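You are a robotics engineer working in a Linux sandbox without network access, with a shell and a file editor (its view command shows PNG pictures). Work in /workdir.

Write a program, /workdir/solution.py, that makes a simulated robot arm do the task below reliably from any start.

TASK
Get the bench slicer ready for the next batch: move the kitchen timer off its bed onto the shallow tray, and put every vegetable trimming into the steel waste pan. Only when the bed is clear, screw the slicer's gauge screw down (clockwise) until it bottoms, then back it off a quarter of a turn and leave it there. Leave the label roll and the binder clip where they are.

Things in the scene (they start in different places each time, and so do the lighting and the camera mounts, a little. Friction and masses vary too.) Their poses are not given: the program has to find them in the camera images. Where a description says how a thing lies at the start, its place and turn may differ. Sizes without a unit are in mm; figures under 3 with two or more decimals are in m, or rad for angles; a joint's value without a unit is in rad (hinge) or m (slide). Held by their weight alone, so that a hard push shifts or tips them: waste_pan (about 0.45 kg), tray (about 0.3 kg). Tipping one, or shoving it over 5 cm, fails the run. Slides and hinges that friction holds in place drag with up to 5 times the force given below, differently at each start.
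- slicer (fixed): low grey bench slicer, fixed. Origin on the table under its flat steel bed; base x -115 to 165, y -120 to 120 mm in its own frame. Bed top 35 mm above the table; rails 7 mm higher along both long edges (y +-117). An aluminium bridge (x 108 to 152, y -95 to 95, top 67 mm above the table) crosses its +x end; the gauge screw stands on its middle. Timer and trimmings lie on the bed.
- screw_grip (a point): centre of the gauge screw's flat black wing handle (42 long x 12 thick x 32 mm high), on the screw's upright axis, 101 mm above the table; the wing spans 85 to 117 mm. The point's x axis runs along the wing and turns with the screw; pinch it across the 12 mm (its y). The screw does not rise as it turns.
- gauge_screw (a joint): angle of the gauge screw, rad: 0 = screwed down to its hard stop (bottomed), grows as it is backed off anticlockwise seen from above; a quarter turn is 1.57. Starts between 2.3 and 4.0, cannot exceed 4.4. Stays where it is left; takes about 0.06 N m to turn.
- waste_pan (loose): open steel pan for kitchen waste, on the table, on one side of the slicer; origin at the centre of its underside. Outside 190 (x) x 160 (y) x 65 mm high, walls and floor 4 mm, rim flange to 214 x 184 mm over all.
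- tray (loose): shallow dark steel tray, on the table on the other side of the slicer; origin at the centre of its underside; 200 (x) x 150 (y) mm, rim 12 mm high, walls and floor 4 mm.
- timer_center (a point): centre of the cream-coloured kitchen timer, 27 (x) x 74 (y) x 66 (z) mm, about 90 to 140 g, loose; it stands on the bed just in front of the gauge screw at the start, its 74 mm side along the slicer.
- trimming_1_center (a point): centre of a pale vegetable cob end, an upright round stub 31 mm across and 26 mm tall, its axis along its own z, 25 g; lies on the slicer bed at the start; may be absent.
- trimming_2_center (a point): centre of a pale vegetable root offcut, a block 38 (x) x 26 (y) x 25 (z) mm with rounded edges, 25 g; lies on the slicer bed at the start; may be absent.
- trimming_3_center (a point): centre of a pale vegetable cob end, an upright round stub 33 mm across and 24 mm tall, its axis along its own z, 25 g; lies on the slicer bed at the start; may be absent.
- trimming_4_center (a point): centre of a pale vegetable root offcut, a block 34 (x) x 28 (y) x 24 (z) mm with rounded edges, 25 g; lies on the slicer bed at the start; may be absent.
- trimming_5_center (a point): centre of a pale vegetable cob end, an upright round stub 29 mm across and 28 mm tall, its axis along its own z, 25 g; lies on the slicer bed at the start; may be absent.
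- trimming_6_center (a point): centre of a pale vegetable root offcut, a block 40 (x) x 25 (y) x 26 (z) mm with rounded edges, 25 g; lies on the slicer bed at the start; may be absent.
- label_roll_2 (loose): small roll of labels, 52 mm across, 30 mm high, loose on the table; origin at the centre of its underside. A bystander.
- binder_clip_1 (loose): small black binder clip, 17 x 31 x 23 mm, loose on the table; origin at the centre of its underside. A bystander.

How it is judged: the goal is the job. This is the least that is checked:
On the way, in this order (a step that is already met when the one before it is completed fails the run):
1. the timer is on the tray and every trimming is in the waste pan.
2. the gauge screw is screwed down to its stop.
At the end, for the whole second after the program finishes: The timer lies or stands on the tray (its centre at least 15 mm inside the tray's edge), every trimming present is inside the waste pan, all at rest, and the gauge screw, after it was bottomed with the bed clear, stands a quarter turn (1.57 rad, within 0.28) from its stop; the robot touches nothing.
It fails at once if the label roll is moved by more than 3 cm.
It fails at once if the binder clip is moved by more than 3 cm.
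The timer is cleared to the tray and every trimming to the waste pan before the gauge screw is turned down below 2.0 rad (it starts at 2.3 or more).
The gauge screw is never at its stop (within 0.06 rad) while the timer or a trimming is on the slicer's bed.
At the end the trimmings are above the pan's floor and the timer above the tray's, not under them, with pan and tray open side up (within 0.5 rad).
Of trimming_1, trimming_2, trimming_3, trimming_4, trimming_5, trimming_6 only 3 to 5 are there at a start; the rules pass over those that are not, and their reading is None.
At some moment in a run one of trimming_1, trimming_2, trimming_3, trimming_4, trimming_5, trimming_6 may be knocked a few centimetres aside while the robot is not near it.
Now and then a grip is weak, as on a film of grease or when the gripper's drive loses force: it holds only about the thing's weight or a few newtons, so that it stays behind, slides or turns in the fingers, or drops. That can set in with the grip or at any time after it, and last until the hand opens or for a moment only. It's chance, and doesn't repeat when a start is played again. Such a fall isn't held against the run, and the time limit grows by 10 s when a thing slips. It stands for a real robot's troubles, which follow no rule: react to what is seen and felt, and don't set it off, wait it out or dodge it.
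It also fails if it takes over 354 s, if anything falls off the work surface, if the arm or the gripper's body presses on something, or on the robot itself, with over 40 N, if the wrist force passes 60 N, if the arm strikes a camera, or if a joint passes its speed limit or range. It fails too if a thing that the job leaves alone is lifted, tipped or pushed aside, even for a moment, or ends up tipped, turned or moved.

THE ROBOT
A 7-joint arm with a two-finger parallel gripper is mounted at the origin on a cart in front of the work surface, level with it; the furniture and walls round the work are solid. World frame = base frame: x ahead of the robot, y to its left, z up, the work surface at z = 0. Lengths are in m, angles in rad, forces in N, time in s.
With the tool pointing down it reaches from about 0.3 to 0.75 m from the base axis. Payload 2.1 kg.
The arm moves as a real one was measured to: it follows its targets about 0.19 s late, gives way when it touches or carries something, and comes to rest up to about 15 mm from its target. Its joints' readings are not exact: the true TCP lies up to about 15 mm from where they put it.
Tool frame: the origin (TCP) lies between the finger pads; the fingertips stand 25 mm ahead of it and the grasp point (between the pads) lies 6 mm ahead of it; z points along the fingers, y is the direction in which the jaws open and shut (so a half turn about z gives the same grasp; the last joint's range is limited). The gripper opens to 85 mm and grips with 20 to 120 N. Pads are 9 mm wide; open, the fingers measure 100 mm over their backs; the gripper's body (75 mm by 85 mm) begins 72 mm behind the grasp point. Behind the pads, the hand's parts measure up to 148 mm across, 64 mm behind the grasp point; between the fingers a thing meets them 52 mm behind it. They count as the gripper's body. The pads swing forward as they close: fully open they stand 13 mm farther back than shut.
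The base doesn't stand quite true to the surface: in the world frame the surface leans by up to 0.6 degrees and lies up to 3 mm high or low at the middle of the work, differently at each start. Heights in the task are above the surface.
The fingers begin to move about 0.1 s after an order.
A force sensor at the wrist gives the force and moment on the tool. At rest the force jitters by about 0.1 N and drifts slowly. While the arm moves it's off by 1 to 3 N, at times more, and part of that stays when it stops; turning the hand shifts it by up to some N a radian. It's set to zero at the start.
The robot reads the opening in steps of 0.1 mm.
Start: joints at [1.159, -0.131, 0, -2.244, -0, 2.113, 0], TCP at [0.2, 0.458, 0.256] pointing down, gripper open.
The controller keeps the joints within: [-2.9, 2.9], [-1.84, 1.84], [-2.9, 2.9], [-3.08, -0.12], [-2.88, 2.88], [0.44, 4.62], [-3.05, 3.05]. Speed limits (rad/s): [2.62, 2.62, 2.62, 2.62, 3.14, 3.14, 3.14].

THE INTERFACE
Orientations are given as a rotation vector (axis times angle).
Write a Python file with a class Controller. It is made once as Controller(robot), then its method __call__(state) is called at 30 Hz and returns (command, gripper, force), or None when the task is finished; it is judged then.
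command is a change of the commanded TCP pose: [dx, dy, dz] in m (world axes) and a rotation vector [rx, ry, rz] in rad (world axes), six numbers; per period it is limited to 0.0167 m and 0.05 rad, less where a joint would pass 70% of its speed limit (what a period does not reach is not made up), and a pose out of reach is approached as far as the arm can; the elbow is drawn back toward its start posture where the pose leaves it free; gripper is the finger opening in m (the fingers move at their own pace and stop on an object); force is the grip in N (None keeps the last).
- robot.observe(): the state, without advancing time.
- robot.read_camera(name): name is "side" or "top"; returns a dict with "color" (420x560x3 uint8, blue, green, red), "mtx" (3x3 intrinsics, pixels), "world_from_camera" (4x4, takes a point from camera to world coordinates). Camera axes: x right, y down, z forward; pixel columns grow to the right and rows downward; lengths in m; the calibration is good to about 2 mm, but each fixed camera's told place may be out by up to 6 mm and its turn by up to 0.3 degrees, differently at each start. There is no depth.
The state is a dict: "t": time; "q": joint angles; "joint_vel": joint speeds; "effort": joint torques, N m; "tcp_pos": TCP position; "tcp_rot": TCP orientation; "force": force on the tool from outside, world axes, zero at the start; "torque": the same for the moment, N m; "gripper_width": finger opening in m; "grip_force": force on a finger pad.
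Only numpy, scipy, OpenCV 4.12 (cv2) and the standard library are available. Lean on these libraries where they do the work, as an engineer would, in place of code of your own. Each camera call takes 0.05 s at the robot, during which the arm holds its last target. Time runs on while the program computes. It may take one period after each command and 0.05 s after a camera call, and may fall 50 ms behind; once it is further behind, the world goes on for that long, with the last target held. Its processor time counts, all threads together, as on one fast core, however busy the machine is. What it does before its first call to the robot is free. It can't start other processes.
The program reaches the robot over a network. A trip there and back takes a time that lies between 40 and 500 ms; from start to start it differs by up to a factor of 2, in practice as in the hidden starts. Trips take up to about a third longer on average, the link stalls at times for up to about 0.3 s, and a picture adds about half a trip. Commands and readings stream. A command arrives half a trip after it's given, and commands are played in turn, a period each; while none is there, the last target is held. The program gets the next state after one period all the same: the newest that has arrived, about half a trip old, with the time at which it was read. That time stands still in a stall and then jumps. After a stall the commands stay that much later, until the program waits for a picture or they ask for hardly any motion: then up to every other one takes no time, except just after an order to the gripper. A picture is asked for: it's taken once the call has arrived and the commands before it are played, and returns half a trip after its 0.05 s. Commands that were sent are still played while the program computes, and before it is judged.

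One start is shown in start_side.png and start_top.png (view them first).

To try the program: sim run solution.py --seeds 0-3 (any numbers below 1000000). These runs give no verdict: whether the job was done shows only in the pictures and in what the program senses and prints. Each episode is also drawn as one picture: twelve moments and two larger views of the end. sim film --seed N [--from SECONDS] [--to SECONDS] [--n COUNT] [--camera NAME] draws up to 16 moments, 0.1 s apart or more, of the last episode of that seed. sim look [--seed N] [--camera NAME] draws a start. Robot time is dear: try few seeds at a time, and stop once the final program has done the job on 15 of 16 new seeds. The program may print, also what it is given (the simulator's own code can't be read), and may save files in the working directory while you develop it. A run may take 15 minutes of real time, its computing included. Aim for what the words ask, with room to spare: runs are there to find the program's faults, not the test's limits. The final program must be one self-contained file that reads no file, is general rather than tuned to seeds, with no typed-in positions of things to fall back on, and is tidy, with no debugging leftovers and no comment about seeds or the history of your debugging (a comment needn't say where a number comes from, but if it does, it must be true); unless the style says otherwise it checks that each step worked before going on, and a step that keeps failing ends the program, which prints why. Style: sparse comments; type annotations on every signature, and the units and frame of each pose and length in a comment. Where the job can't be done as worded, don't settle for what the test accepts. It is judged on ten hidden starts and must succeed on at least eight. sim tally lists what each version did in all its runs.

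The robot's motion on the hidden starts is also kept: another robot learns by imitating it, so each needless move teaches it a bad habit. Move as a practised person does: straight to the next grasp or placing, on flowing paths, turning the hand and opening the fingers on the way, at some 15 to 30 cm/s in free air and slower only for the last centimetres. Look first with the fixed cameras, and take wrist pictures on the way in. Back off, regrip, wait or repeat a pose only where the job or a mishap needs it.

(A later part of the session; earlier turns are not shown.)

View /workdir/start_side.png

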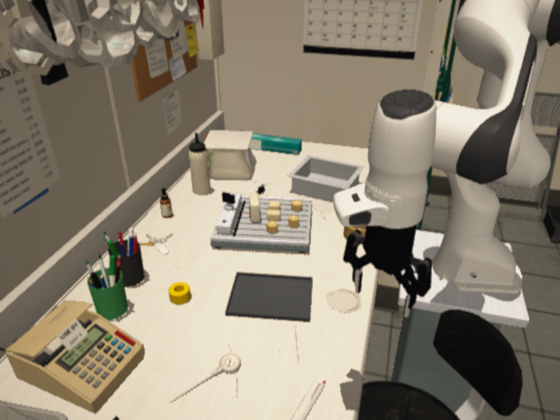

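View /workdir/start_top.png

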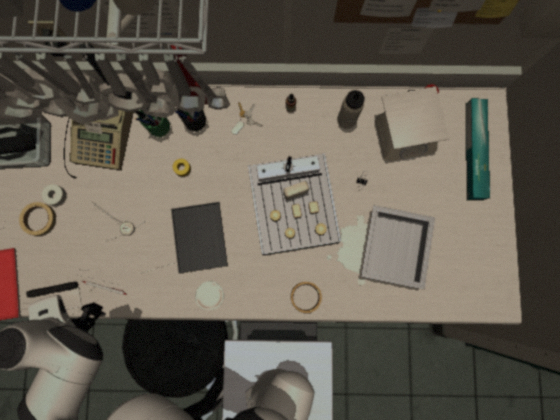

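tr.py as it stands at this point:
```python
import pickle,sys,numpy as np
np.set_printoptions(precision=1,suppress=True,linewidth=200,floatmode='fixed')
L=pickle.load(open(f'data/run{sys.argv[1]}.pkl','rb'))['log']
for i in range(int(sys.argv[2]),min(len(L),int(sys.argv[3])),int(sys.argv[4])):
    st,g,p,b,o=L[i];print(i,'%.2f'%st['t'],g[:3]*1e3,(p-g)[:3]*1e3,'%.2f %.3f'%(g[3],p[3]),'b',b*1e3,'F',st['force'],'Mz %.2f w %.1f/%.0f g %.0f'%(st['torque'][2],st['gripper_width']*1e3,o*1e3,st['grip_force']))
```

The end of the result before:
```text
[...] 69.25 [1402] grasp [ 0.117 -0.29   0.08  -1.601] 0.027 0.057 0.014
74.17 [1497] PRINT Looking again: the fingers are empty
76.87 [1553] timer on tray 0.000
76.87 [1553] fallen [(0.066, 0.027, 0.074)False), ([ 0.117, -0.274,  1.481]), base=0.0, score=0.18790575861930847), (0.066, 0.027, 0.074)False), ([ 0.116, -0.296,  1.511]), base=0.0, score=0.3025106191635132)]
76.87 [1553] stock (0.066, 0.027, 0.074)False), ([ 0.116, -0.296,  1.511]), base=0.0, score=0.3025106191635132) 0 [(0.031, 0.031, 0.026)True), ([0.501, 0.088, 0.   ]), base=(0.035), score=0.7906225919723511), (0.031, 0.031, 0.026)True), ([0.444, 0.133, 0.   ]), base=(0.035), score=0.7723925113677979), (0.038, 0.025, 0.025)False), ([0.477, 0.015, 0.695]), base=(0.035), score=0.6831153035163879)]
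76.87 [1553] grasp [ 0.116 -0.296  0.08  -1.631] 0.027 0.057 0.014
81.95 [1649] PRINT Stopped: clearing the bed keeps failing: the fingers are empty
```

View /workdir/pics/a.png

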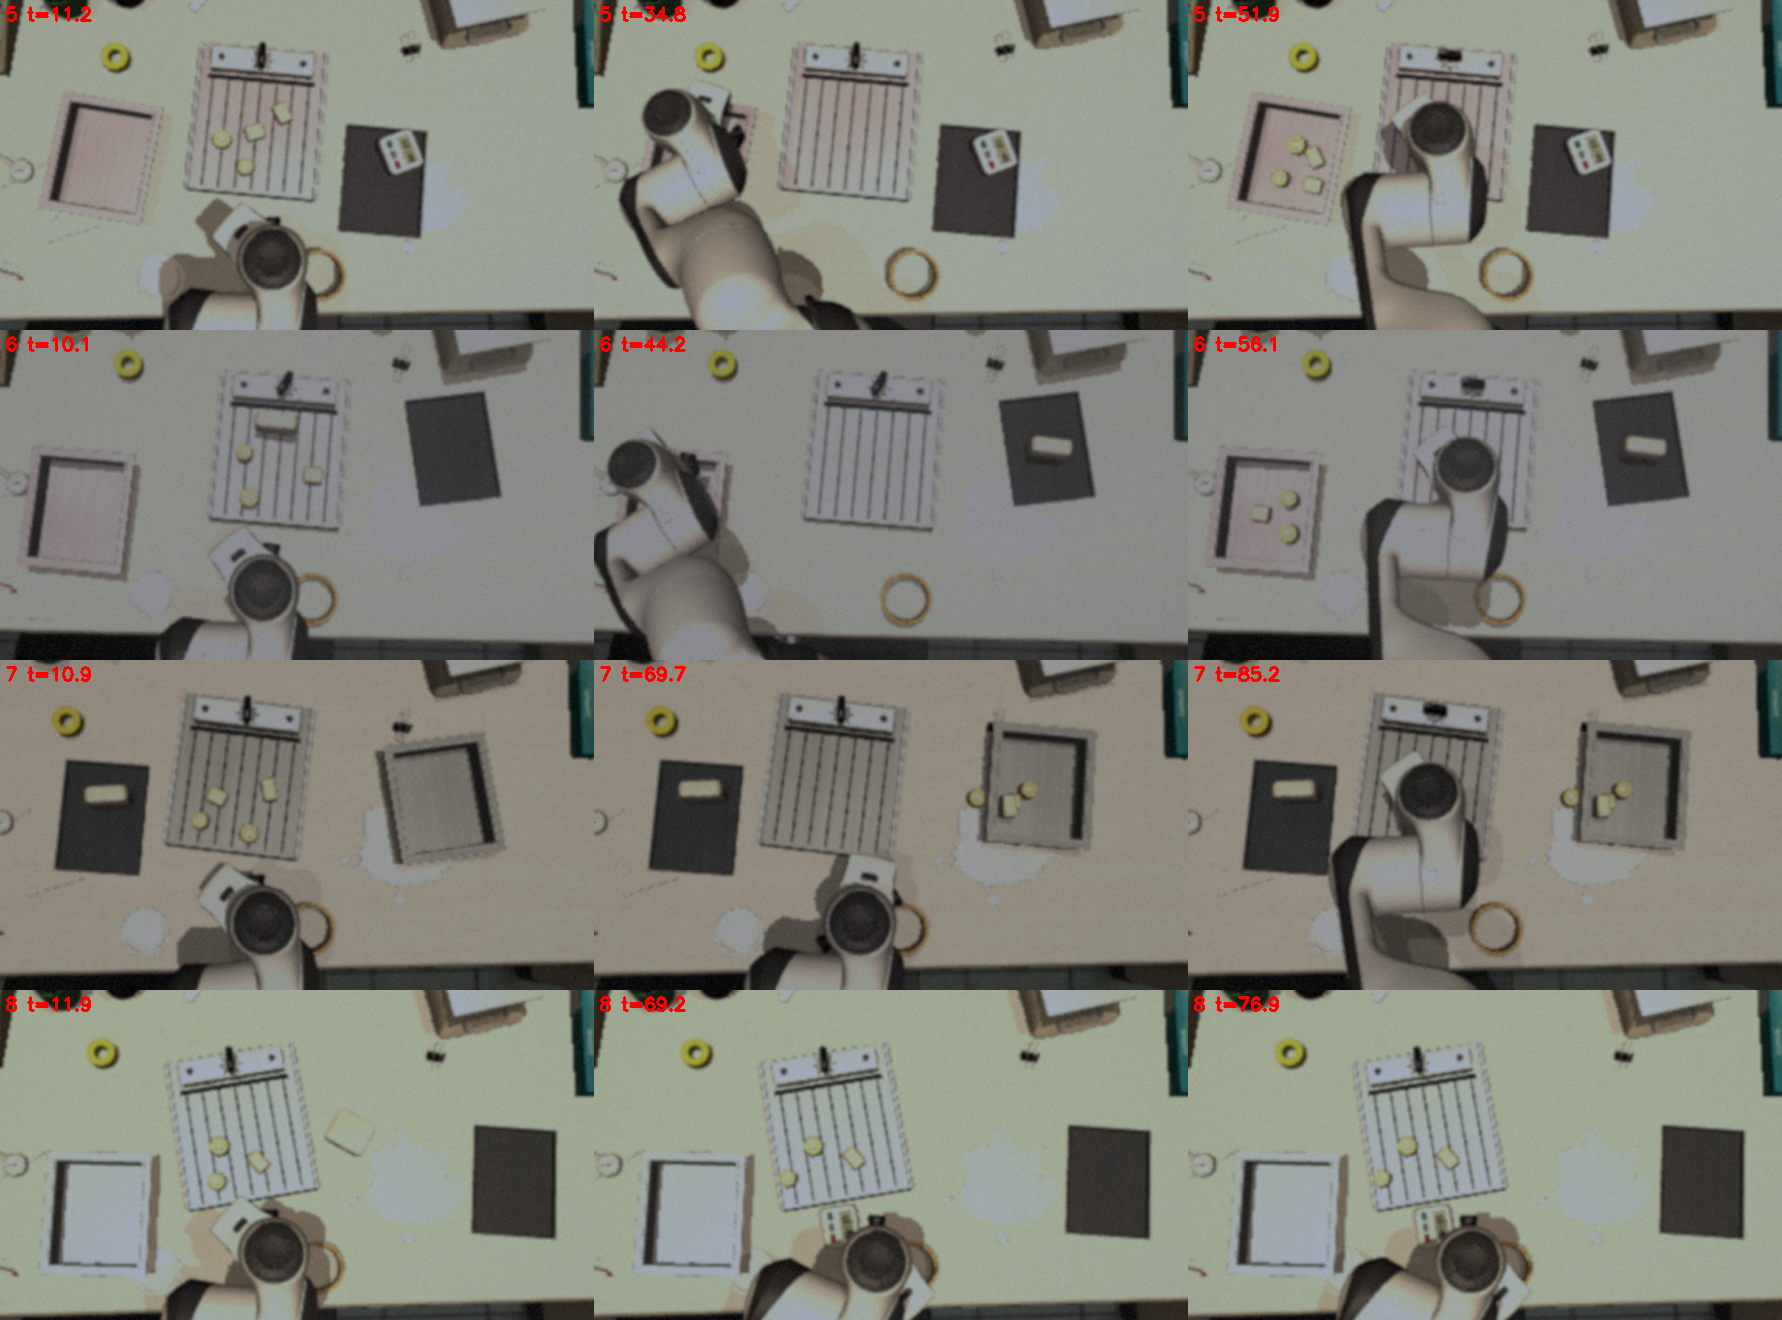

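```bash
cd /workdir; grep -vE "stock|timer on" data/run7.txt | sed -n '10,75p' | cut -c1-170; python3 tr.py 7 1095 1150 5;  echo; python3 tr.py 8 290 330 4; python3 tr.py 8 560 690 6; sim film --seed 7 --from 14 --to 60 --n 16 --camera top; sim film --seed 8 --from 15 --to 37 --n 16
```

```text
6.08 [127] settle 4 11 [ 0.096  2.947  4.583 -4.432] [ 0.457 -0.522  2.54 ]
7.38 [166] INJECT timer 0.130
8.22 [191] PRINT Looking again: the fingers are empty
10.88 [252] trim []
10.88 [252] trim [(0.75, 0), (0.74, 0), (0.61, 2), (0.61, 1)]
10.88 [252] grasp [0.452 0.022 0.08  1.691] 0.031 0.061 0.014
12.87 [309] settle 10 11 [-1.477  4.493  4.834 -2.576] [4.328 0.304 0.303]
14.37 [354] INJECT trim 0.154
15.40 [385] PRINT Looking again: the fingers are empty
18.35 [449] trim []
18.35 [449] trim [(0.74, 0), (0.62, 2), (0.61, 1)]
18.35 [449] trim [(0.8, 0), (0.49, 1), (0.45, 1), (0.39, 2), (0.32, 2), (0.16, 1)]
18.35 [449] trim [(0.8, 0), (0.74, 0), (0.62, 2), (0.61, 1), (0.49, 1), (0.45, 1), (0.39, 2), (0.32, 2)]
18.35 [449] grasp [0.476 0.108 0.08  1.953] 0.031 0.061 0.014
20.78 [503] settle 2 11 [1.177 0.725 3.801 5.894] [ 5.946  1.114 -0.189]
23.75 [592] settle 0 11 [ 3.936  3.564  6.173 -4.091] [6.385 0.776 0.04 ]
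23.75 [592] release 0.026 0.031 39.607 [-0.316 -0.711 -0.731 -0.14  -0.053  0.001] [-4.774  2.325  6.173 -4.091]
24.17 [596] trim [(0.61, 2), (0.61, 1)]
24.17 [596] trim [(0.47, 1), (0.44, 2), (0.43, 1), (0.39, 2), (0.25, 1)]
24.17 [596] trim [(0.61, 2), (0.61, 1), (0.47, 1), (0.44, 2), (0.43, 1), (0.39, 2)]
24.17 [596] grasp [0.518 0.078 0.08  1.107] 0.027 0.057 0.013
27.52 [679] settle 3 11 [ 4.248 -0.911  4.595  8.427] [6.385 0.776 0.04 ]
29.99 [753] release 0.026 0.027 40.516 [-0.418 -1.659  5.142 -0.288  0.137  0.011] [ -5.134   2.15   48.543 -17.793]
30.48 [757] trim [(0.61, 1)]
30.48 [757] trim [(0.46, 1), (0.45, 1), (0.44, 2), (0.24, 1)]
30.48 [757] trim [(0.61, 1), (0.46, 1), (0.45, 1), (0.44, 2)]
30.48 [757] grasp [ 0.529 -0.015  0.079  1.743] 0.038 0.068 0.012
33.33 [824] settle 4 11 [ 2.794 -1.731  4.093  5.374] [ 4.8   -0.723  0.37 ]
35.67 [894] release 0.038 0.038 48.879 [-3.286  1.499 10.812  0.229  0.877 -0.007] [-6.246  0.703 15.683 -4.134]
36.10 [898] trim []
36.10 [898] trim [(0.47, 1), (0.46, 1), (0.41, 2), (0.38, 2)]
36.10 [898] trim [(0.47, 1), (0.46, 1), (0.41, 2), (0.38, 2)]
36.10 [898] grasp [0.529 0.307 0.05  2.97 ] 0.025 0.055 0.006
39.91 [995] PRINT Looking again: the hand met something on the way down
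42.65 [1059] trim [(0.7, 0), (0.52, 1), (0.31, 2)]
42.65 [1059] trim []
42.65 [1059] trim [(0.8, 0), (0.46, 2), (0.46, 1), (0.44, 2), (0.42, 2), (0.22, 1), (0.2, 1), (0.15, 1), (0.15, 2)]
42.65 [1059] trim [(0.8, 0), (0.46, 2), (0.46, 1), (0.44, 2), (0.42, 2)]
42.65 [1059] grasp [ 0.517 -0.221  0.045  0.282] 0.031 0.061 0.009
46.18 [1147] PRINT Looking again: the hand met something on the way down
48.82 [1202] trim [(0.7, 0), (0.49, 1)]
48.82 [1202] trim []
48.82 [1202] trim [(0.81, 0), (0.47, 2), (0.46, 1), (0.4, 2), (0.26, 1), (0.16, 1)]
48.82 [1202] trim [(0.81, 0), (0.47, 2), (0.46, 1), (0.4, 2)]
48.82 [1202] grasp [ 0.517 -0.222  0.045  0.282] 0.031 0.061 0.014
51.38 [1260] PRINT Looking again: the hand met something on the way down
53.83 [1316] trim [(0.71, 0), (0.57, 0), (0.53, 1)]
53.83 [1316] trim []
53.83 [1316] trim [(0.81, 0), (0.46, 2), (0.44, 1), (0.4, 2), (0.32, 2), (0.24, 1)]
53.83 [1316] trim [(0.81, 0), (0.46, 2), (0.44, 1), (0.4, 2), (0.32, 2)]
53.83 [1316] grasp [ 0.518 -0.223  0.045  0.282] 0.031 0.061 0.014
56.55 [1379] PRINT Looking again: the hand met something on the way down
59.14 [1436] trim [(0.7, 0), (0.61, 0), (0.51, 1), (0.29, 2)]
59.14 [1436] trim []
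59.14 [1436] trim [(0.82, 0), (0.47, 2), (0.44, 1), (0.42, 2), (0.24, 1)]
59.14 [1436] trim [(0.82, 0), (0.47, 2), (0.44, 1), (0.42, 2)]
59.14 [1436] grasp [ 0.518 -0.223  0.045  0.282] 0.031 0.061 0.014
61.99 [1503] PRINT Looking again: the hand met something on the way down
64.63 [1560] trim [(0.69, 0), (0.62, 0), (0.51, 1), (0.29, 2)]
64.63 [1560] trim []
64.63 [1560] trim [(0.82, 0), (0.48, 2), (0.44, 1), (0.39, 2), (0.25, 1)]
64.63 [1560] trim [(0.82, 0), (0.48, 2), (0.44, 1), (0.39, 2)]
64.63 [1560] grasp [ 0.517 -0.223  0.045  0.544] 0.031 0.061 0.013
67.25 [1620] PRINT Looking again: the hand met something on the way down
69.70 [1676] trim [(0.71, 0), (0.54, 2), (0.45, 2), (0.33, 2)]
69.70 [1676] trim []
1095 44.47 [ 411.9 -114.2  153.6] [-71.6  63.4  25.3] 1.55 2.353 b [ 4.1 -2.2  0.4] F [-0.7 -0.2  1.2] Mz -0.01 w 61.0/61 g 0
1100 44.63 [ 429.9 -132.6  147.7] [-71.4  63.7  25.0] 1.33 2.137 b [ 4.1 -2.2  0.4] F [-0.2  0.2  0.7] Mz -0.01 w 61.0/61 g 0
1105 44.80 [ 447.9 -151.0  141.9] [-71.3  64.1  24.8] 1.11 1.920 b [ 4.1 -2.2  0.4] F [-0.2  0.4 -0.6] Mz -0.00 w 61.0/61 g 0
1110 44.97 [ 466.0 -169.4  136.0] [-71.4  64.3  24.9] 0.89 1.702 b [ 4.1 -2.2  0.4] F [-1.1  0.2 -0.9] Mz -0.00 w 61.0/61 g 0
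1115 45.13 [ 484.0 -187.8  130.1] [-71.6  64.4  25.1] 0.67 1.484 b [ 4.1 -2.2  0.4] F [ 0.5  0.1 -0.1] Mz -0.01 w 61.0/61 g 0
1120 45.30 [ 501.9 -206.1  121.0] [-71.5  64.5  28.4] 0.46 1.266 b [ 4.1 -2.2  0.4] F [-0.0  0.3  0.0] Mz -0.01 w 61.0/61 g 0
1125 45.47 [ 514.3 -218.8  100.3] [-65.8  59.9  43.5] 0.31 1.049 b [ 4.1 -2.2  0.4] F [-0.6 -1.7  0.7] Mz 0.00 w 61.0/61 g 0
1130 45.63 [ 516.5 -221.0   78.9] [-49.0  45.6  58.9] 0.28 0.832 b [ 4.1 -2.2  0.4] F [ 0.1 -1.0 -0.1] Mz 0.00 w 61.0/61 g 0
1135 45.80 [ 516.5 -221.0   63.6] [-30.2  28.1  67.7] 0.28 0.615 b [ 4.1 -2.2  0.4] F [-0.0 -0.4  0.1] Mz -0.00 w 61.0/61 g 0
1140 45.96 [ 516.5 -221.0   52.2] [-14.9  12.3  67.4] 0.28 0.433 b [ 4.1 -2.2  0.4] F [ 0.1 -0.4  0.9] Mz -0.01 w 61.0/61 g 0
1145 46.13 [ 516.5 -221.0   45.8] [-5.1  2.7 49.8] 0.28 0.334 b [ 4.1 -2.2  0.4] F [0.3 0.0 0.3] Mz -0.00 w 61.0/61 g 0

290 14.95 [ 492.2 -128.2   98.4] [-104.7   71.1   58.4] 1.05 1.336 b [3.0 1.8 1.4] F [-0.3  0.4  0.8] Mz 0.01 w 85.0/85 g 0
294 15.07 [ 515.6 -143.8   84.5] [-104.8   71.6   58.9] 0.99 1.276 b [3.0 1.8 1.4] F [ 0.5  0.5 -0.2] Mz -0.00 w 85.0/85 g 0
298 15.22 [ 525.7 -150.5   69.5] [-89.2  61.7  59.9] 0.96 1.199 b [3.0 1.8 1.4] F [-0.0  0.6 -0.9] Mz 0.01 w 85.0/85 g 0
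302 15.36 [ 526.6 -151.1   57.2] [-64.5  45.8  61.3] 0.96 1.124 b [3.0 1.8 1.4] F [-0.2  1.3 -0.1] Mz -0.01 w 85.0/85 g 0
306 15.47 [ 526.6 -151.1   47.9] [-41.2  30.4  60.2] 0.96 1.058 b [3.0 1.8 1.4] F [0.3 0.7 1.3] Mz 0.00 w 85.0/85 g 0
310 15.60 [ 526.6 -151.1   41.1] [-19.6  15.9  53.0] 0.96 1.002 b [3.0 1.8 1.4] F [ 0.9 -0.2  0.5] Mz -0.01 w 85.0/85 g 0
314 15.74 [ 526.6 -151.1   38.8] [-6.5  7.0 35.6] 0.96 0.971 b [3.0 1.8 1.4] F [ 1.2 -0.8 -0.4] Mz -0.02 w 85.0/85 g 0
318 15.89 [ 526.6 -151.1   38.7] [-3.6  5.7 17.4] 0.96 0.962 b [3.0 1.8 1.4] F [ 0.8 -0.3 -0.3] Mz -0.00 w 85.0/85 g 0
322 16.01 [ 526.6 -151.1   38.7] [-2.4  5.3  9.7] 0.96 0.959 b [3.0 1.8 1.4] F [-1.1 -1.2  8.4] Mz -0.07 w 85.0/85 g 5
326 16.14 [ 526.6 -151.1   49.5] [-1.0  4.4 -0.8] 0.96 0.958 b [3.0 1.8 1.4] F [-1.1  0.2  4.7] Mz -0.03 w 85.0/85 g 2
560 29.12 [ 533.0 -151.6   62.8] [-72.3  46.9  49.8] 0.99 0.968 b [ 3.1 -2.8 -8.0] F [-0.5  0.5  0.0] Mz 0.00 w 85.0/85 g 0
566 29.32 [ 533.1 -151.6   47.9] [-31.8  20.1  45.1] 0.99 0.969 b [ 3.1 -2.8 -8.0] F [ 1.1  0.4 -0.3] Mz -0.01 w 85.0/85 g 0
572 29.52 [ 533.1 -151.6   39.4] [-7.3  3.3 27.8] 0.99 0.969 b [ 3.1 -2.8 -8.0] F [ 0.8 -0.5 -0.6] Mz 0.01 w 85.0/85 g 0
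578 29.72 [ 533.1 -151.6   38.7] [-3.5  1.1  5.9] 0.99 0.969 b [ 3.1 -2.8 -8.0] F [0.2 0.4 0.0] Mz -0.01 w 85.0/85 g 0
584 29.91 [ 533.1 -151.6   38.7] [-3.5  0.9 -5.2] 0.99 0.969 b [ 3.1 -2.8 -8.0] F [ 0.1  0.1 -0.0] Mz -0.01 w 85.0/0 g 0
590 30.13 [ 533.1 -151.6   40.6] [-3.2  0.7 -9.6] 0.99 0.969 b [ 3.1 -2.8 -8.0] F [ 0.4 -0.1  0.0] Mz 0.01 w 82.6/0 g 0
596 30.32 [ 531.3 -156.7   59.6] [  1.8   5.0 -25.0] 0.99 0.969 b [ 3.1 -2.8 -8.0] F [-0.2 -0.2  0.6] Mz -0.01 w 64.2/0 g 58
602 30.53 [ 518.0 -194.1   70.6] [ 14.5  42.6 -37.7] 0.99 0.969 b [ 3.1 -2.8 -8.0] F [-0.0  0.2 -0.2] Mz -0.02 w 64.2/0 g 58
608 30.71 [ 499.9 -245.1   72.8] [ 34.3  92.6 -38.0] 0.99 0.970 b [ 3.1 -2.8 -8.0] F [ 0.6  0.9 -2.1] Mz -0.01 w 64.2/0 g 58
614 30.93 [ 481.7 -296.1   75.0] [ 49.3 120.0 -25.8] 0.99 0.975 b [ 3.1 -2.8 -8.0] F [ 1.6  1.9 -0.4] Mz 0.00 w 64.2/0 g 58
620 31.13 [ 463.6 -347.1   77.3] [ 47.5 116.1 -20.2] 0.99 0.974 b [ 3.1 -2.8 -8.0] F [ 0.3  0.2 -1.0] Mz -0.00 w 64.2/0 g 58
626 31.32 [ 445.5 -398.0   79.5] [ 42.0 114.3 -18.7] 0.99 0.974 b [ 3.1 -2.8 -8.0] F [ 0.2 -1.9 -1.2] Mz -0.01 w 64.2/0 g 58
632 31.53 [ 430.5 -440.3   75.1] [ 35.6 106.5  -7.5] 0.99 0.976 b [ 3.1 -2.8 -8.0] F [ 1.1  0.7 -1.2] Mz -0.01 w 64.2/0 g 58
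638 31.73 [ 427.4 -449.0   55.6] [21.0 68.8 15.7] 0.99 0.976 b [ 3.1 -2.8 -8.0] F [ 0.5  0.0 -0.5] Mz -0.01 w 64.2/0 g 58
644 31.92 [ 427.4 -449.0   44.0] [ 4.2 23.5 27.5] 0.99 0.975 b [ 3.1 -2.8 -8.0] F [ 0.1 -0.8 -0.4] Mz -0.01 w 64.2/0 g 58
650 32.12 [ 427.4 -449.0   41.7] [-6.9 -0.8 14.8] 0.99 0.974 b [ 3.1 -2.8 -8.0] F [-0.7 -1.5 -1.3] Mz 0.00 w 64.2/0 g 58
656 32.32 [ 427.4 -449.0   41.7] [-7.1  1.8 -3.5] 0.99 0.979 b [ 3.1 -2.8 -8.0] F [-11.9   8.1  49.3] Mz -0.07 w 64.2/80 g 66
662 33.04 [ 427.4 -449.0   47.8] [ -3.1   3.2 -13.0] 0.99 0.983 b [ 3.1 -2.8 -8.0] F [-0.0 -0.1  0.1] Mz 0.01 w 80.2/80 g 0
668 33.24 [ 427.9 -443.6   74.0] [ -3.4  -2.4 -39.1] 0.98 0.983 b [ 3.1 -2.8 -8.0] F [0.1 0.1 0.1] Mz -0.01 w 80.2/55 g 0
674 33.45 [ 431.5 -404.0   86.9] [ -5.7 -43.1 -50.7] 0.96 0.983 b [ 3.1 -2.8 -8.0] F [-0.4  0.2 -0.6] Mz 0.01 w 79.7/55 g 0
680 33.64 [ 436.6 -350.1   91.7] [ -5.4 -99.8 -44.6] 0.93 0.984 b [ 3.1 -2.8 -8.0] F [ 0.0 -0.6 -1.6] Mz 0.00 w 64.0/55 g 58
686 33.82 [ 441.6 -296.1   96.5] [  -3.0 -139.2  -32.7] 0.89 0.970 b [ 3.1 -2.8 -8.0] F [-0.0 -1.2 -0.9] Mz -0.01 w 64.0/55 g 58
picture: /workdir/pics/part_0_7.png
picture: /workdir/pics/part_1_8.png
```

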